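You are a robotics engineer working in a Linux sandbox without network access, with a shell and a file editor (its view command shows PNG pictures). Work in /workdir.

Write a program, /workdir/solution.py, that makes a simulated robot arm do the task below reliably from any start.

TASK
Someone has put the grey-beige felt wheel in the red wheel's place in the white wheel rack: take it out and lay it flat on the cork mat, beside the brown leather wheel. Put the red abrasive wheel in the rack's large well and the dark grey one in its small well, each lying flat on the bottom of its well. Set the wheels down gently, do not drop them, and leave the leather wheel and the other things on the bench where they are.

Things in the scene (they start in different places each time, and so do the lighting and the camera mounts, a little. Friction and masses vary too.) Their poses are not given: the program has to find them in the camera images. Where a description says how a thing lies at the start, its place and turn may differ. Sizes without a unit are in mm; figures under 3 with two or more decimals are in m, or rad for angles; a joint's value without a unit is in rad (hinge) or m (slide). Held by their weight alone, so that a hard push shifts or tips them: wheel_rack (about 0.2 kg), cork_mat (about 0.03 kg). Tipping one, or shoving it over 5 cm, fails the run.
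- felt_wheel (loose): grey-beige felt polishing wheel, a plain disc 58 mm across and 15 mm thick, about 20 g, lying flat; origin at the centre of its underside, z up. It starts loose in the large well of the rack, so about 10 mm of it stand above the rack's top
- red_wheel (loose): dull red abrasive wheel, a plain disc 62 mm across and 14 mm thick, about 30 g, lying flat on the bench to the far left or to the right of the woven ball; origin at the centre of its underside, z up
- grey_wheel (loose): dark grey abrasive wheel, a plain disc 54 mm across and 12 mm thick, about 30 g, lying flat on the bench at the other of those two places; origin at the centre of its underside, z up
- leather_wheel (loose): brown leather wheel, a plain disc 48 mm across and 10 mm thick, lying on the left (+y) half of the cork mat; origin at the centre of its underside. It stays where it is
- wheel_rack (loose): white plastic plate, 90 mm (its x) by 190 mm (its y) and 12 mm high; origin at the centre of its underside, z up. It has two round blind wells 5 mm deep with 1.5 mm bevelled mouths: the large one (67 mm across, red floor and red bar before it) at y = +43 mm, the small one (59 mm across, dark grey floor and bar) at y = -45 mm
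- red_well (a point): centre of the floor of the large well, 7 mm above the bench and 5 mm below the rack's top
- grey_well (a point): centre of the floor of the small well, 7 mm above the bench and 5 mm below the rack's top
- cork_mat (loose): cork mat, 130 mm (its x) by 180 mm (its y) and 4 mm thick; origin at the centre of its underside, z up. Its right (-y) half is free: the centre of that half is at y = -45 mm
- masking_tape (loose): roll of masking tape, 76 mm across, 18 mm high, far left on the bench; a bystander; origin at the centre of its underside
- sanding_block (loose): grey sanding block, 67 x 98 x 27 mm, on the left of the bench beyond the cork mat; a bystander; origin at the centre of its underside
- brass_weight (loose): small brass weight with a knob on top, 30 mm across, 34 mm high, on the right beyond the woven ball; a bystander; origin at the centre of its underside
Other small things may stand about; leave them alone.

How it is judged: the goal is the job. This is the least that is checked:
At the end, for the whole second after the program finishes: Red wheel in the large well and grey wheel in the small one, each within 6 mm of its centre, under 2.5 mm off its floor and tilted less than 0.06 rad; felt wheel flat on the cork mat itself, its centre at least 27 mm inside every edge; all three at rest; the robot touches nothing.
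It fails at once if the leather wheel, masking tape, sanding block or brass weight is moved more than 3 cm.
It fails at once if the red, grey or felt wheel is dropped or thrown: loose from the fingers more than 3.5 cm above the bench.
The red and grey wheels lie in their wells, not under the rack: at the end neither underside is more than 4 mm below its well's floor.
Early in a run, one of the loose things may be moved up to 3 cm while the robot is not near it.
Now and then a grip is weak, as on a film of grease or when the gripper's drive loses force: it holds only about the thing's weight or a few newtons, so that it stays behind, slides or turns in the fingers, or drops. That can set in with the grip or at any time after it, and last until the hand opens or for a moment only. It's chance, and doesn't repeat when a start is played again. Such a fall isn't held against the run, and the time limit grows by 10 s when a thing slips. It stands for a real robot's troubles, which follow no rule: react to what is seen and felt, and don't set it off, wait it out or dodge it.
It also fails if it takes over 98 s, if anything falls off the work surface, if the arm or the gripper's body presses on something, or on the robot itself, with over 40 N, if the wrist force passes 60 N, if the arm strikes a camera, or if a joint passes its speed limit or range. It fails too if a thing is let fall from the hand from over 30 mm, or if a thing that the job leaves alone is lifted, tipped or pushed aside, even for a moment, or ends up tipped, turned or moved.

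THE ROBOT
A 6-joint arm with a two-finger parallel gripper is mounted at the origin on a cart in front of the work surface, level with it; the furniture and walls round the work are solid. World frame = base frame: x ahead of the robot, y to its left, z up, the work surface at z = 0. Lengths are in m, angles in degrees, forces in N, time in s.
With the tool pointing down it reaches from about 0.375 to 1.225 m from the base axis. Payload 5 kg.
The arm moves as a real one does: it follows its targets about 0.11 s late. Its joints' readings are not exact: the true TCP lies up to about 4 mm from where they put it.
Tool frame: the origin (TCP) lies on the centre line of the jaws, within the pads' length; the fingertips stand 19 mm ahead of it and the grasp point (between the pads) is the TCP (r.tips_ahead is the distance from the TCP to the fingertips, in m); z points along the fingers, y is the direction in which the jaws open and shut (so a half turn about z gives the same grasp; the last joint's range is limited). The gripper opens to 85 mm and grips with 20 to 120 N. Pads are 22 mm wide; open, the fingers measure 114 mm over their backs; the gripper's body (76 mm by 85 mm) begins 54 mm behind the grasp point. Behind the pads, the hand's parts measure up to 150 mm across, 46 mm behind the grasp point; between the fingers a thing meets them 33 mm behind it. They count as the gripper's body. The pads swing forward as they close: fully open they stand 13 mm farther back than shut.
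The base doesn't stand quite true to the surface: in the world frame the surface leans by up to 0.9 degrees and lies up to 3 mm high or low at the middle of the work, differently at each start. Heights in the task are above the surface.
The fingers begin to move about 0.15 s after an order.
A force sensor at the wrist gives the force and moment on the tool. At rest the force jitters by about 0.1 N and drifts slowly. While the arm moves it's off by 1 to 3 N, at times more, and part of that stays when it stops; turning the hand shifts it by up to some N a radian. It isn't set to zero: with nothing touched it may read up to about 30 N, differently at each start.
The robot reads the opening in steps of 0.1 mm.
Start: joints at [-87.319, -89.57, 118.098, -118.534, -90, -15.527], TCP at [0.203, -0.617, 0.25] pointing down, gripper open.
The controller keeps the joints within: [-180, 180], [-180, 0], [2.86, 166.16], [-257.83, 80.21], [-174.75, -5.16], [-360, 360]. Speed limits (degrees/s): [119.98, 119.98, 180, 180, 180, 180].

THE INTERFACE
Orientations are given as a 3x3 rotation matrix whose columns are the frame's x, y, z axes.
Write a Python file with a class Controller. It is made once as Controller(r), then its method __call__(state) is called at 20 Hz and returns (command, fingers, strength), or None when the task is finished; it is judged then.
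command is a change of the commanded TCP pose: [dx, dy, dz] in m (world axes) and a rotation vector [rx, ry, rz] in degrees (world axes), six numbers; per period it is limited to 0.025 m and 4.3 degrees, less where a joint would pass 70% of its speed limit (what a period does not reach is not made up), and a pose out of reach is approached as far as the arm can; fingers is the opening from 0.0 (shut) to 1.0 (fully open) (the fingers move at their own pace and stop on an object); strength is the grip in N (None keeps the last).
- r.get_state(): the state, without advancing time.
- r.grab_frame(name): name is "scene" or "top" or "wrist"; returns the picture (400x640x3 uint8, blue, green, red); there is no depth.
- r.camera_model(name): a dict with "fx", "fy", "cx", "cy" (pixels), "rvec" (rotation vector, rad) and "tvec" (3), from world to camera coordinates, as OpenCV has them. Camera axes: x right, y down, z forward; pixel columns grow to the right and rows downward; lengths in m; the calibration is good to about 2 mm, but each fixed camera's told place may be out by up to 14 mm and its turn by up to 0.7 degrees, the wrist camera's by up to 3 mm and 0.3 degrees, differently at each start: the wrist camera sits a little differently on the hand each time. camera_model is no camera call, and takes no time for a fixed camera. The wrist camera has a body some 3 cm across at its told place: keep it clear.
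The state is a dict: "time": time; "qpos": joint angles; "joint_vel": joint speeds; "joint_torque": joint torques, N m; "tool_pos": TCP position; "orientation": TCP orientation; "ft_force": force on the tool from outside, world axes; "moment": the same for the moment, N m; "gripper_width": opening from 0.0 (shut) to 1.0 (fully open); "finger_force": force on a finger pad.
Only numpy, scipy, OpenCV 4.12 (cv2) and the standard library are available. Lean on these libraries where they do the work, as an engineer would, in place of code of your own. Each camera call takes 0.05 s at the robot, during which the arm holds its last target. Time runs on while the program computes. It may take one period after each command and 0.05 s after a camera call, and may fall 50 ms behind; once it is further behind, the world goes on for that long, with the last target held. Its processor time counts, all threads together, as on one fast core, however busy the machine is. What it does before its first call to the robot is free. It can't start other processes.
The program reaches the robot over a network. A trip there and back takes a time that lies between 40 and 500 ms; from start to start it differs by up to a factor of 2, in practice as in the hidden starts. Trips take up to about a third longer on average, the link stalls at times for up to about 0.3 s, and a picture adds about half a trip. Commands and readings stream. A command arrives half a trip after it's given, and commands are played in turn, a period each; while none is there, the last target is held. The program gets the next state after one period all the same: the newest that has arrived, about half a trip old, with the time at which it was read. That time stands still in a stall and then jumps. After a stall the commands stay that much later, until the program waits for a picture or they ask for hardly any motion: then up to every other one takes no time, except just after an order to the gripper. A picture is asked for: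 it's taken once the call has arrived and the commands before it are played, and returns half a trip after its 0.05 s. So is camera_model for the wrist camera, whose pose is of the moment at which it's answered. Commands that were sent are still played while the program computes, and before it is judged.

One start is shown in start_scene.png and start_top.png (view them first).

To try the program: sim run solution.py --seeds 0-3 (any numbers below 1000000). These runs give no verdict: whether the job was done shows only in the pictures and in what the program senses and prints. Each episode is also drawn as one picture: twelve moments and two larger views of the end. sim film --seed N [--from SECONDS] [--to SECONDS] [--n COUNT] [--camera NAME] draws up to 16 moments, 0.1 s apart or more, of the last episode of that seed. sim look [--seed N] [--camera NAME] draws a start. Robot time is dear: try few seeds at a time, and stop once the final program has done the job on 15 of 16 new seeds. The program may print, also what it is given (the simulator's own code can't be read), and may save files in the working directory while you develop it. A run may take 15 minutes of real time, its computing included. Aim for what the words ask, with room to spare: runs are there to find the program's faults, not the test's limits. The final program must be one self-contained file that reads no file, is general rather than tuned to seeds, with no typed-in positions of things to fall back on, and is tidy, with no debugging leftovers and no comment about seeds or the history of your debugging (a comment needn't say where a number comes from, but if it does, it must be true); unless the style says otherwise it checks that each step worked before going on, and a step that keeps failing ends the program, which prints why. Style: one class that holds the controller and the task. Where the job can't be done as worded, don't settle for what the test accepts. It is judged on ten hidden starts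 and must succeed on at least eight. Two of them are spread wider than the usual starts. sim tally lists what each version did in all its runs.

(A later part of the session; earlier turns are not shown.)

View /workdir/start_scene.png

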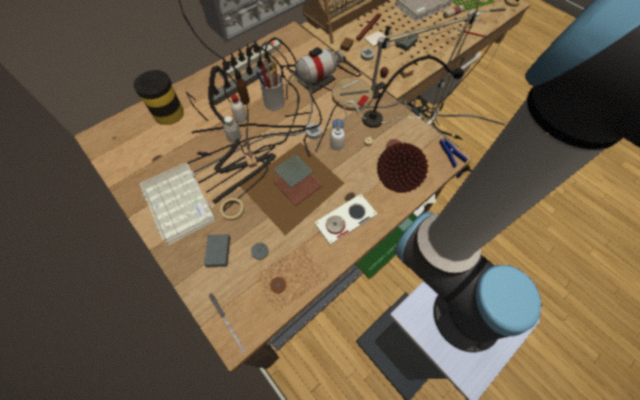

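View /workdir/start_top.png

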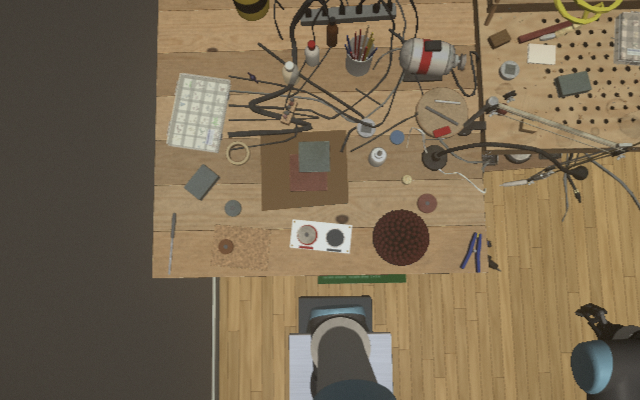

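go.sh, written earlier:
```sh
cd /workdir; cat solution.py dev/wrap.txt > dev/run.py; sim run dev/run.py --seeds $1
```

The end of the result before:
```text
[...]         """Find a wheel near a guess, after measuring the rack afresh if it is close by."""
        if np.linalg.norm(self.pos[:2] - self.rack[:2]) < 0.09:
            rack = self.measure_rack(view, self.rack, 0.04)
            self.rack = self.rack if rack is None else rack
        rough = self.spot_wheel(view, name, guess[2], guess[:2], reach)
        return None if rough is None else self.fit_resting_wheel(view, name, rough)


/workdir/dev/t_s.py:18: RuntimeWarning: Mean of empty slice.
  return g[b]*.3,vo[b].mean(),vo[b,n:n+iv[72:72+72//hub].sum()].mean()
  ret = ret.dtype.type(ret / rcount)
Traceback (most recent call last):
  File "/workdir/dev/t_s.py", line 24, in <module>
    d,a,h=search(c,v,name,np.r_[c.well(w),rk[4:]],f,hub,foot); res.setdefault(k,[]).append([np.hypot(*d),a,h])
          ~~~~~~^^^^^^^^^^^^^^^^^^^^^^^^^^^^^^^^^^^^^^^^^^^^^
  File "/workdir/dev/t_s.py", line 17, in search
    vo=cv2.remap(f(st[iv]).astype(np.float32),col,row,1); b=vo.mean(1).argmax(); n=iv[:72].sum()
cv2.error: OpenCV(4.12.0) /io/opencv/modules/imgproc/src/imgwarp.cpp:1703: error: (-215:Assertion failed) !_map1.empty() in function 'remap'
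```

```bash
cd /workdir && cat -n solution.py | sed -n 1,520p
```

```bash
cd /workdir && cat -n solution.py | sed -n 520,1000p
```

```bash
cd /workdir && cat dev/t_s.py dev/off.py dev/mkset.py dev/go.sh dev/wrap.txt dev/t_top.py; ls dev dev/runs
```

```text
     1	"""Move the felt wheel from the rack to the cork mat, then rack the two abrasive wheels.
     2	
     3	The top camera tells roughly where things are. The wrist camera, calibrated against the
     4	fingers, measures each thing just before the hand goes to it. Wheels are set down by touch,
     5	and every step is checked by sight. Units: m, rad, N, s.
     6	"""
     7	from types import SimpleNamespace
     8	
     9	import cv2
    10	import numpy as np
    11	from scipy.ndimage import gaussian_filter1d
    12	from scipy.optimize import least_squares
    13	from scipy.spatial.transform import Rotation
    14	
    15	# The things. A wheel's pose is (x, y, z of its underside's centre, lean about x, lean about y).
    16	RADIUS = {"felt": 0.029, "red": 0.031, "grey": 0.027, "leather": 0.024}
    17	THICKNESS = {"felt": 0.015, "red": 0.014, "grey": 0.012, "leather": 0.010}
    18	CHAMFER, HUB_RADIUS = 0.0015, 0.0067
    19	RACK_SIZE, RACK_HEIGHT, WELL_DEPTH = (0.090, 0.190), 0.012, 0.005
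    20	WELL_Y = {"red": 0.043, "grey": -0.045}
    21	FLOOR_RADIUS = {"red": 0.0317, "grey": 0.0277}  # the coloured part of a well's floor
    22	WELL_PLAY = 0.0025
    23	RACK_BLEED = 0.0008                             # how much larger the white rack looks than it is
    24	MAT_SIZE, MAT_HEIGHT, MAT_FREE_Y = (0.130, 0.180), 0.004, -0.045
    25	BENCH_LEAN = np.radians(0.9)
    26	SEARCH_CENTRE, SEARCH_REACH = (0.54, 0.05), (0.21, 0.55)    # the front of the bench
    27	COLOUR_GAIN = {"top": 1.0, "wrist": 0.7}        # the wrist camera's colours are stronger
    28	
    29	# The hand, in the tool frame.
    30	STROKE, PAD_HALF_WIDTH = 0.085, 0.011
    31	LINK_LENGTH, LINK_OFFSET = 0.0575, 0.0055       # the parallel links that swing the pads
    32	PAD_MARKS = np.array([[0.0089, -0.046, -0.0322], [0.0089, 0.046, -0.0322]])  # bright pad heels
    33	FINGERS = np.array([[x, y, 0.008] for x in (-0.011, 0.011) for y in (-0.054, -0.04, 0.04, 0.054)])
    34	KNUCKLES = np.array([[x, y, -0.046] for x in (-0.02, 0.02) for y in np.linspace(-0.075, 0.075, 7)])
    35	BODY = np.array([[x * s, y * s, z] for x in (-0.038, 0, 0.038) for y in (-0.042, 0, 0.042)
    36	                 for z, s in ((-0.054, 1), (-0.08, 1), (-0.11, 1), (-0.15, 1.25))])
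    37	CAMERA_BODY = 0.02 * np.vstack([np.eye(3), -np.eye(3)])
    38	
    39	# Motion.
    40	PERIOD = 0.05
    41	SPEED, ACCELERATION, TURN_SPEED = 0.35, 1.0, np.radians(80)
    42	MIN_REACH = 0.39
    43	LOW, HOVER, HIGH = 0.075, 0.095, 0.25           # TCP heights: carrying, looking, surveying
    44	GRIP_FORCE, TOUCH_FORCE, BUMP_FORCE = 20.0, 2.5, 15.0
    45	CREEP_STEP, CREEP_LEAD = 0.0002, 0.0008
    46	RUN_IN = 0.0095                                 # from here by feel: the pads still clear a fallen wheel
    47	SQUEEZE = 0.0075                                # how far below a wheel's width the fingers are ordered
    48	SLIDE = 0.0035                                  # the least slide in the fingers that sight can tell
    49	TILTS = np.radians(np.arange(0, 33, 4))         # leaning the hand away from the ball
    50	RACKING_TILT = np.radians(9)                    # with more, the pads' corners would meet the rack
    51	OVERHANG = 0.040                                # a wheel nearer the ball than this may need more
    52	ATTEMPTS = 5
    53	
    54	
    55	class Controller:
    56	    """The task runs as a generator that yields one pose change per period."""
    57	
    58	    def __init__(self, r):
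    59	        self.r = r
    60	        self.state = None
    61	        self.pos = self.rot = None      # the commanded TCP pose
    62	        self.yaw = self.tilt = 0.0      # the same orientation as angles
    63	        self.opening = STROKE
    64	        self.camera = None              # the wrist camera, in the tool frame
    65	        self.bench_colour = {}          # per camera
    66	        self.clutter = None             # the top camera's view of what stands about
    67	        self.nearby = None              # the same from the wrist camera, round the wheel to be picked
    68	        self.ball = self.rack = self.mat = None
    69	        self.wheels = {}                # where each wheel was last seen
    70	        self.held = None                # the wheel in the hand: its underside, the tilt that levels it
    71	        self.home = self.top_shift = None
    72	        self.task = self.run()
    73	        cv2.setNumThreads(1)
    74	
    75	    def __call__(self, state):
    76	        self.state = state
    77	        try:
    78	            command = next(self.task)
    79	        except StopIteration:
    80	            return None
    81	        except RuntimeError as error:
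    82	            self.say(f"giving up: {error}")
    83	            return None
    84	        return command, self.opening / STROKE, GRIP_FORCE
    85	
    86	    def say(self, text):
    87	        print(f"{self.state['time']:5.1f} s  {text}")
    88	
    89	    # ------------------------------------------------------------------ the task
    90	
    91	    def run(self):
    92	        self.pos = np.array(self.state["tool_pos"])
    93	        self.rot = np.array(self.state["orientation"])
    94	        self.yaw = np.arctan2(self.rot[1, 0], self.rot[0, 0])
    95	        self.home = (self.pos.copy(), self.yaw)
    96	        self.calibrate_wrist_camera()
    97	        yield from self.survey()
    98	        left_first = sorted(WELL_Y, key=lambda name: -self.wheels[name][1])
    99	        for name in ["felt"] + left_first:
   100	            yield from self.deliver(name)
   101	        yield from self.move(self.pos + [0, 0, 0.03])
   102	        self.say("done")
   103	
   104	    def survey(self):
   105	        """Find everything from above, then pin it to the robot's frame with the wrist camera."""
   106	        for _ in range(ATTEMPTS):
   107	            top = self.snap("top")
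   108	            ball = self.find_ball(top)
   109	            rack = self.find_plate(top, "rack")
   110	            leather = self.spot_wheel(top, "leather", MAT_HEIGHT)
   111	            if not (ball is None or rack is None or leather is None):
   112	                break
   113	            yield from self.wait(0.2)
   114	        else:
   115	            raise RuntimeError("the top camera does not show the rack, the leather wheel and the ball")
   116	        self.hide_ball(top, ball)
   117	        self.mask_out(top, self.plate_outline(rack, RACK_SIZE, 0.008))
   118	        seen = {name: self.spot_wheel(top, name, 0.0) for name in WELL_Y}
   119	
   120	        between = (rack[:2] + ball[:2]) / 2
   121	        yield from self.move(self.within_reach([between[0], between[1], HIGH]), yaw=0.0)
   122	        for _ in range(ATTEMPTS):
   123	            view = yield from self.look()
   124	            self.ball = self.find_ball(view)
   125	            self.rack = self.measure_rack(view, rack, 0.07)
   126	            if self.ball is not None and self.rack is not None:
   127	                break
   128	            yield from self.move(self.pos + [0.01, 0, 0.02])
   129	        else:
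   130	            raise RuntimeError("the wrist camera does not show the rack and the ball")
   131	
   132	        self.top_shift = np.append(self.ball[:2] - ball[:2], 0.0)
   133	        flat = [self.wheel_hull(name, pose, 0.008) for name, pose in seen.items() if pose is not None]
   134	        self.clutter = self.map_clutter(top, flat)
   135	        self.clutter.centre = top.centre + self.top_shift
   136	        self.mat = np.append(leather[:3] + self.top_shift + [0, MAT_FREE_Y, 0], 0.0)
   137	        self.wheels["felt"] = np.append(self.well("red"), [0, 0])
   138	        for name, pose in seen.items():
   139	            if pose is None:
   140	                yield from self.search(name, self.ball[:2] - [0, 1.5 * self.ball[2]])
   141	            else:
   142	                self.wheels[name] = pose + np.append(self.top_shift, [0, 0])
   143	
   144	    def deliver(self, name):
   145	        """Bring one wheel to its place, starting over from wherever it lies if that goes wrong."""
   146	        for attempt in range(ATTEMPTS):
   147	            if (yield from self.pick(name, fussy=attempt < 2)):
   148	                if self.held.deep:
   149	                    yield from self.pull_clear(name)
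   150	                    continue
   151	                yield from self.place(name)
   152	            if (yield from self.inspect(name)):
   153	                self.say(f"{name} wheel is in place")
   154	                return
   155	        raise RuntimeError(f"the {name} wheel is not in place after {ATTEMPTS} attempts")
   156	
   157	    def pick(self, name, fussy):
   158	        """Grip a wheel by its rim and lift it a little. True if it is held.
   159	
   160	        If `fussy`, a wheel that slides or turns as it is lifted is put back to be taken anew.
   161	        """
   162	        self.opening = 2 * RADIUS[name] + 0.018
   163	        least_tilt = self.tilt_for_well(name)
   164	        grasp = self.plan_grasp(name, self.wheels[name], least_tilt)
   165	        yield from self.travel(self.hover_point(*grasp), *grasp[1:])
   166	        view = yield from self.look()
   167	        pose = self.measure_wheel(view, name, self.wheels[name], 0.06)
   168	        if pose is None:
   169	            self.say(f"{name} wheel is not where it was")
   170	            return False
   171	        self.wheels[name] = pose
   172	        harmless = [self.wheel_hull(name, pose, 0.003)]
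   173	        if self.over_rack(pose):
   174	            harmless.append(self.plate_outline(self.rack, RACK_SIZE, 0.006))
   175	        self.nearby = self.map_clutter(view, harmless)
   176	        point, yaw, tilt = self.plan_grasp(name, pose, least_tilt, self.nearby)
   177	        if self.ball_gap(point, self.orientation(yaw, tilt)) < 0.002:
   178	            raise RuntimeError(f"the {name} wheel is too close to the ball for the hand")
   179	        if abs(yaw - self.yaw) > 0.2 or abs(tilt - self.tilt) > 0.1:
   180	            yield from self.travel(self.hover_point(point, yaw, tilt), yaw, tilt)
   181	        yield from self.move(point + [0, 0, 0.028], yaw, tilt)
   182	
   183	        view = yield from self.look()
   184	        close = self.fit_resting_wheel(view, name, pose)
   185	        if close is None:
   186	            self.say(f"{name} wheel is not clear to see from close by")
   187	            return False
   188	        close[2] = min(close[2], pose[2] + 0.001)       # too deep a grip is the lesser evil
   189	        self.wheels[name] = pose = close
   190	        deep = tilt > max(RACKING_TILT, least_tilt + 0.01) and not self.over_rack(pose)
   191	        if not (yield from self.move(self.grasp_point(name, pose[:3], self.rot, deep),
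   192	                                     speed=0.05, wary=True)):
   193	            self.say(f"the fingers met something beside the {name} wheel")
   194	            return False
   195	        yield from self.settle(0.0004)
   196	        yield from self.set_fingers(2 * RADIUS[name] - SQUEEZE)
   197	        if abs(self.width() - 2 * RADIUS[name]) > 0.005 or self.state["finger_force"] < GRIP_FORCE / 3:
   198	            self.say(f"no firm grip on the {name} wheel")
   199	            return False
   200	
   201	        gripped = self.rot.T @ (pose[:3] - self.pos)
   202	        level_tilt = tilt + (pose[3:] - self.rack[4:]) @ self.rot[:2, 1]
   203	        self.held = SimpleNamespace(name=name, point=gripped, tilt=level_tilt, deep=deep)
   204	        yield from self.move(self.pos + [0, 0, 0.008 if deep else 0.025], speed=0.06)
   205	        if not (yield from self.still_held()):
   206	            return False
   207	        slid = self.held.point[2] - gripped[2] > SLIDE or abs(self.held.tilt - level_tilt) > 0.15
   208	        if fussy and slid:
   209	            self.say(f"{name} wheel has slid in the fingers: putting it back")
   210	            yield from self.set_down(pose[:3], 0.003 if deep else RUN_IN)
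   211	            yield from self.release()
   212	            return False
   213	        return True
   214	
   215	    def pull_clear(self, name):
   216	        """Move a wheel from under the ball's overhang to where an upright hand can take it."""
   217	        start = self.wheels[name][:3]
   218	        low = np.vstack([self.pos + FINGERS @ self.rot.T, self.wheel_hull(name, self.wheels[name], 0)])
   219	        high = self.pos + self.upper_hand() @ self.rot.T
   220	
   221	        def merit(spot):
   222	            shift = spot - start
   223	            swept = np.vstack([low + shift / 2, low + shift])
   224	            gaps = [self.clutter_gap(self.clutter, swept), self.clutter_gap(self.nearby, low + shift),
   225	                    self.clutter_gap(self.clutter, high + shift, tall=True)]
   226	            clear_of_ball = self.ball_gap(self.pos + shift, self.rot) > 0.012
   227	            clear_of_edge = spot[0] > min(start[0], self.ball[0]) - 0.005
   228	            return clear_of_ball, clear_of_edge, np.minimum(gaps, [0.012, 0.008, 0.02]).sum()
   229	
   230	        away = np.arctan2(start[1] - self.ball[1], start[0] - self.ball[0])
   231	        distance = self.ball[2] + OVERHANG + 0.016
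   232	        spots = [np.append(self.ball[:2] + distance * np.array([np.cos(a), np.sin(a)]), start[2])
   233	                 for a in away + np.radians([0, 7, -7, 14, -14, 21, -21])]
   234	        self.say(f"pulling the {name} wheel clear of the ball")
   235	        yield from self.set_down(max(spots, key=merit), 0.003)
   236	        yield from self.release()
   237	
   238	    def place(self, name):
   239	        """Carry the held wheel to its place, set it down by touch and let go."""
   240	        for attempt in range(ATTEMPTS):
   241	            target = yield from (self.aim_at_mat if name == "felt" else self.aim_at_well)(attempt)
   242	            if target is not None:
   243	                doubt = BENCH_LEAN / 2 * np.linalg.norm(target - self.rack[:3])
   244	                above = yield from self.set_down(target, RUN_IN + doubt)
   245	                seated = above is not None and (name == "felt" or above < 0.003)
   246	                if above is not None and not seated and (yield from self.still_held(0.001)):
   247	                    # An early touch is the well's rim, unless the wheel has slid down the pads.
   248	                    seated = (self.pos + self.rot @ self.held.point - target)[2] < 0.0015
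   249	                if seated:
   250	                    yield from self.release()
   251	                elif self.held is not None:
   252	                    self.say(f"{name} wheel did not come to rest where it should")
   253	                    yield from self.move(self.pos + [0, 0, 0.02], speed=0.06)
   254	            if self.held is None:
   255	                return
   256	        raise RuntimeError(f"the {name} wheel cannot be set down in its place")
< truncated lines 257-259 >
...wheel on to a point, the last `run_in` by feel.
   260	
   261	        Returns how far above the point it touched, or None if it did not.
   262	        """
   263	        held = self.held
   264	        point = target - self.orientation(self.yaw, held.tilt) @ held.point
   265	        above = np.clip(self.pos[2] - point[2], run_in, run_in + 0.01)
   266	        speed = 0.15 if above > 0.01 else 0.08
   267	        yield from self.move(point + [0, 0, above], tilt=held.tilt, speed=speed)
   268	        if self.held is not None:
   269	            yield from self.move(point + [0, 0, run_in], speed=0.04, wary=True)
   270	        if self.held is None or not (yield from self.creep_down(point[2] - 0.012)):
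   271	            return None
   272	        self.say(f"{held.name} wheel touches {(self.pos[2] - point[2]) * 1000:+.1f} mm from expected")
   273	        return self.pos[2] - point[2]
   274	
   275	    def release(self):
   276	        if self.held is not None:
   277	            name, point, self.held = self.held.name, self.held.point, None
   278	            self.wheels[name] = np.append(self.pos + self.rot @ point, [0, 0])
   279	            yield from self.set_fingers(2 * RADIUS[name] + 0.012)
   280	
   281	    def aim_at_well(self, attempt):
   282	        """Hover at the held wheel's well; return the centre of its floor, freshly measured."""
   283	        name, tilt = self.held.name, self.racking_tilt()
   284	        yaw = self.yaw_for_well(name, tilt)
   285	        point = self.hover_point(self.well(name), yaw, tilt) + [0, 0, 0.015 * attempt]
   286	        view = yield from self.carry_and_look(point, yaw, tilt)
   287	        if view is None:
   288	            return None
   289	        rack = self.measure_rack(view, self.rack, 0.04, empty_well=name)
   290	        if rack is None:
   291	            self.say("the rack is not clear to see")
   292	            return None
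   293	        moved = np.linalg.norm(rack[:2] - self.rack[:2]) > 0.008
   294	        self.rack = rack
   295	        self.held.tilt = self.racking_tilt()
   296	        return None if moved else self.well(name)
   297	
   298	    def aim_at_mat(self, attempt):
   299	        """Hover short of the mat, so that the felt wheel does not hide it; return the free spot."""
   300	        self.mat[2] = self.bench_height(self.mat[:2]) + MAT_HEIGHT
   301	        yaw, tilt = self.mat[3] + np.pi / 2, self.held.tilt
   302	        point = self.on_plate(self.mat, [0, -0.085, 0])
   303	        point[2] = HOVER + 0.035 + 0.02 * attempt
   304	        view = yield from self.carry_and_look(point, yaw, tilt)
   305	        if view is None:
   306	            return None
   307	        mat = self.find_plate(view, "mat", self.mat, 0.06, turn=30)
   308	        if mat is None:
   309	            self.say("the mat is not clear to see")
   310	            return None
   311	        moved = np.linalg.norm(mat[:2] - self.mat[:2]) > 0.025 or abs(mat[3] - self.mat[3]) > 0.35
   312	        self.mat = mat
   313	        if moved:
   314	            return None
   315	        spot = self.on_plate(mat, [0, MAT_FREE_Y, 0])
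   316	        leather = self.spot_wheel(view, "leather", mat[2], mat[:2], 0.09)
   317	        if leather is not None:
   318	            away = spot[:2] - leather[:2]
   319	            distance = np.linalg.norm(away)
   320	            spot[:2] += away / distance * np.clip(0.07 - distance, 0, 0.012)
   321	        return spot
   322	
   323	    def carry_and_look(self, point, yaw, tilt):
   324	        """Travel with the wheel. Return the view from there, or None if the wheel was lost."""
   325	        yield from self.travel(point, yaw, tilt)
   326	        if self.held is None:
   327	            return None
   328	        return (yield from self.still_held())
   329	
   330	    def still_held(self, tolerance=0.0002):
   331	        """Measure how the wheel sits in the hand. Return the view, or None if it is not there."""
   332	        view = yield from self.look(tolerance)
   333	        if self.dropped():
   334	            return None
   335	        held = self.held
   336	        lean = (held.tilt - self.tilt) * self.rot[:2, 1]
   337	        expected = np.append(self.pos + self.rot @ held.point, lean)
   338	        pose = self.fit_wheel(view, held.name, expected, 0.006, level=False)
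   339	        if pose is None:
   340	            self.say(f"{held.name} wheel is felt in the hand but is not clear to see")
   341	            pose = expected
   342	        elif abs(pose[2] - expected[2]) < SLIDE:
   343	            pose = self.at_height(view, held.name, pose, expected[2])
   344	        held.point = self.rot.T @ (pose[:3] - self.pos)
   345	        level_tilt = self.tilt + pose[3:] @ self.rot[:2, 1]
   346	        if abs(level_tilt - held.tilt) > 0.07:
   347	            self.say(f"{held.name} wheel has turned in the fingers")
   348	            held.tilt = float(np.clip(level_tilt, -0.15, max(held.tilt, 0.3)))
   349	        self.mask_out(view, self.wheel_hull(held.name, pose, 0.002))
   350	        return view
   351	
   352	    def dropped(self):
   353	        """True if no wheel is held (any longer): the fingers close in when it slips out."""
   354	        if self.held is not None and self.width() < 2 * RADIUS[self.held.name] - 0.7 * SQUEEZE:
   355	            self.say(f"{self.held.name} wheel slipped out")
   356	            where = self.state["tool_pos"]
   357	            self.wheels[self.held.name] = np.array([where[0], where[1], 0.005, 0, 0])
   358	            self.held = None
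   359	        return self.held is None
   360	
   361	    def inspect(self, name):
   362	        """Back off and find the wheel again. True if it lies in its place."""
   363	        if self.width() < 2 * RADIUS[name] + 0.008:
   364	            yield from self.set_fingers(2 * RADIUS[name] + 0.018)
   365	        pose = None
   366	        if np.linalg.norm(self.wheels[name][:2] - self.pos[:2]) < 0.06:
   367	            yield from self.move([self.pos[0], self.pos[1], max(self.pos[2], HOVER)])
   368	            view = yield from self.look()
   369	            pose = self.measure_wheel(view, name, self.wheels[name], 0.07)
   370	        if pose is None:
   371	            yield from self.search(name, self.wheels[name][:2])
   372	            return False
   373	        self.wheels[name] = pose
   374	        if name == "felt":
   375	            self.mask_out(view, self.wheel_hull(name, pose, 0.002))
   376	            mat = self.find_plate(view, "mat", self.mat, 0.03)
   377	            self.mat = self.mat if mat is None else mat
   378	            local = self.on_plate(self.mat, pose[:3], inverse=True)
   379	            margin = np.min(np.array(MAT_SIZE) / 2 - np.abs(local[:2]))
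   380	            return margin > 0.033 and abs(local[2]) < 0.008 and np.hypot(*pose[3:]) < 0.06
   381	        error = pose[:3] - self.well(name)
   382	        self.say(f"{name} wheel lies {np.hypot(*error[:2]) * 1000:.1f} mm from its well's centre")
   383	        return np.hypot(*error[:2]) < WELL_PLAY and error[2] < 0.0015
   384	
   385	    def search(self, name, near):
   386	        """Look for a wheel from high above `near`, then with the top camera and the arm aside."""
   387	        self.say(f"searching for the {name} wheel")
   388	        for _ in range(2):
   389	            yield from self.travel(self.within_reach([near[0], near[1], HIGH]), self.yaw, 0.0)
   390	            view = yield from self.look()
   391	            pose = self.measure_wheel(view, name, np.array([near[0], near[1], 0.004, 0, 0]), 0.25)
   392	            if pose is not None:
   393	                self.wheels[name] = pose
   394	                return
   395	            yield from self.travel(*self.home, 0.0)
   396	            yield from self.settle(0.002)
   397	            top = self.snap("top")
   398	            top.centre = top.centre + self.top_shift
   399	            self.hide_ball(top, self.ball)
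   400	            self.mask_out(top, self.well("grey") + self.circle(24) * 0.036)
   401	            pose = self.spot_wheel(top, name, 0.004)
   402	            if pose is None:
   403	                break
   404	            near = pose[:2]
   405	        raise RuntimeError(f"the {name} wheel is nowhere to be seen")
   406	
   407	    # ------------------------------------------------------------------ geometry and planning
   408	
   409	    @staticmethod
   410	    def orientation(yaw, tilt):
   411	        """Fingers down, the camera on the side `yaw`, the hand leaning that way by `tilt`."""
   412	        return Rotation.from_euler("ZY", [yaw, tilt]).as_matrix() @ np.diag([1.0, -1.0, -1.0])
   413	
   414	    @staticmethod
   415	    def on_plate(pose, points, inverse=False):
   416	        """Plate to world. A plate's pose: centre of its top, yaw and, if known, its two leans."""
   417	        rot = Rotation.from_rotvec([0, 0, pose[3]])
   418	        if len(pose) > 4:
   419	            rot = Rotation.from_rotvec([pose[4], pose[5], 0]) * rot
   420	        return rot.inv().apply(points - pose[:3]) if inverse else rot.apply(points) + pose[:3]
   421	
   422	    def plate_outline(self, pose, size, margin):
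   423	        x, y = np.array(size) / 2 + margin
   424	        return self.on_plate(pose, [[-x, -y, 0], [x, -y, 0], [x, y, 0], [-x, y, 0]])
   425	
   426	    @staticmethod
   427	    def circle(count):
   428	        angles = np.linspace(0, 2 * np.pi, count, endpoint=False)
   429	        return np.column_stack([np.cos(angles), np.sin(angles), np.zeros(count)])
   430	
   431	    @staticmethod
   432	    def on_wheel(pose, points):
   433	        return Rotation.from_rotvec([pose[3], pose[4], 0]).apply(points) + pose[:3]
   434	
   435	    def wheel_hull(self, name, pose, margin):
   436	        rim = self.circle(24) * (RADIUS[name] + margin)
   437	        return self.on_wheel(pose, np.vstack([rim, rim + [0, 0, THICKNESS[name]]]))
   438	
   439	    def well(self, name):
   440	        return self.on_plate(self.rack, [0, WELL_Y[name], -WELL_DEPTH])
   441	
   442	    def over_rack(self, pose):
   443	        local = self.on_plate(self.rack, pose[:3], inverse=True)
   444	        return np.all(np.abs(local[:2]) < np.array(RACK_SIZE) / 2)
   445	
   446	    def bench_height(self, xy):
   447	        """The bench's height at a place, from the rack's height and lean."""
   448	        dx, dy = xy - self.rack[:2]
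   449	        return self.rack[2] - RACK_HEIGHT + dy * self.rack[4] - dx * self.rack[5]
   450	
   451	    def tips_ahead(self, width):
   452	        """How far the fingertips stand ahead of the TCP at an opening."""
   453	        reach = np.sqrt(LINK_LENGTH ** 2 - (np.array([width / 2, 0]) - LINK_OFFSET) ** 2)
   454	        return self.r.tips_ahead + reach[0] - reach[1]
   455	
   456	    def grasp_point(self, name, underside, rot, deep=False):
   457	        """The TCP for a grip that, unless `deep`, leaves free the part that goes into a well."""
   458	        free = 0.002 if deep else WELL_DEPTH + (0.001 if name == "grey" else 0.002)
   459	        height = min(free + PAD_HALF_WIDTH * abs(rot[2, 0]), THICKNESS[name] - 0.0045)
   460	        return underside + [0, 0, height] - rot[:, 2] * self.tips_ahead(2 * RADIUS[name])
   461	
   462	    def upper_hand(self):
   463	        return np.vstack([KNUCKLES, BODY, self.camera.centre + CAMERA_BODY])
   464	
   465	    def ball_gap(self, point, rot):
   466	        """The hand's least distance from the ball, at this pose and anywhere straight above it."""
   467	        offset = point + np.vstack([FINGERS, self.upper_hand()]) @ rot.T - self.ball
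   468	        offset[:, 2] = np.maximum(offset[:, 2], 0)
   469	        return np.linalg.norm(offset, axis=1).min() - self.ball[2]
   470	
   471	    def clutter_gap(self, clutter, points, tall=False):
   472	        """The least distance of the points from the lines of sight to things (or just tall ones)."""
   473	        distance = clutter.from_tall if tall else clutter.from_any
   474	        pixels, depth = self.project(clutter, points)
   475	        u, v = np.clip(np.rint(pixels), 0, np.array(distance.shape[::-1]) - 1).astype(int).T
   476	        return np.min(distance[v, u] * depth / clutter.matrix[0, 0])
   477	
   478	    def plan_grasp(self, name, pose, least_tilt, nearby=None):
   479	        """Choose the (TCP, yaw, tilt) that keeps the hand clear of the ball and the clutter."""
   480	        liked = self.yaw if nearby else self.rack[3] + np.pi / 2
   481	        yaws = liked + np.radians(np.arange(-360, 360, 7.5))
   482	        wanted, weights = np.array([0.010, 0.022, 0.012, 0.025]), [10000, 300, 3000, 800]
   483	        best = (np.inf, None)
   484	        overhung = np.linalg.norm(pose[:2] - self.ball[:2]) < self.ball[2] + OVERHANG
   485	        for tilt in TILTS[TILTS >= least_tilt]:
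   486	            if best[0] < 100 * tilt or (tilt > max(RACKING_TILT, least_tilt) and not overhung):
   487	                break
   488	            for yaw in yaws[(yaws > -2.8) & (yaws < 3.5)]:
   489	                rot = self.orientation(yaw, tilt)
   490	                point = self.grasp_point(name, pose[:3], rot)
   491	                ball = self.ball_gap(point, rot)
   492	                gaps = [ball, ball, self.clutter_gap(nearby or self.clutter, point + FINGERS @ rot.T),
   493	                        self.clutter_gap(self.clutter, point + self.upper_hand() @ rot.T, tall=True)]
   494	                cost = np.clip(wanted - gaps, 0, None) @ weights + 100 * tilt + 3 * abs(yaw - liked)
   495	                if cost < best[0]:
   496	                    best = (cost, (point, yaw, tilt))
   497	        return best[1]
   498	
   499	    def well_gap(self, name, yaw, tilt):
   500	        rot = self.orientation(yaw, tilt)
   501	        return self.ball_gap(self.grasp_point(name, self.well(name), rot), rot)
   502	
   503	    def yaw_for_well(self, name, tilt):
   504	        """The jaws across the rack, turned a little if that gives room at the ball."""
   505	        yaws = self.rack[3] + np.radians([90, 80, 100, 70, 110])
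   506	        return max(yaws, key=lambda yaw: min(self.well_gap(name, yaw, tilt), 0.012))
   507	
   508	    def tilt_for_well(self, name):
   509	        """The least tilt with which the hand clears the ball at the wheel's well."""
   510	        for tilt in TILTS[:5]:
   511	            if name == "felt" or self.well_gap(name, self.yaw_for_well(name, tilt), tilt) > 0.010:
   512	                break
   513	        return tilt
   514	
   515	    def racking_tilt(self):
   516	        """The tilt that levels the held wheel, unless the hand would then meet the ball."""
   517	        name, tilt = self.held.name, self.held.tilt
   518	        clear = self.well_gap(name, self.yaw_for_well(name, tilt), tilt) > 0.004
   519	        return tilt if clear else self.tilt_for_well(name)
   520
```

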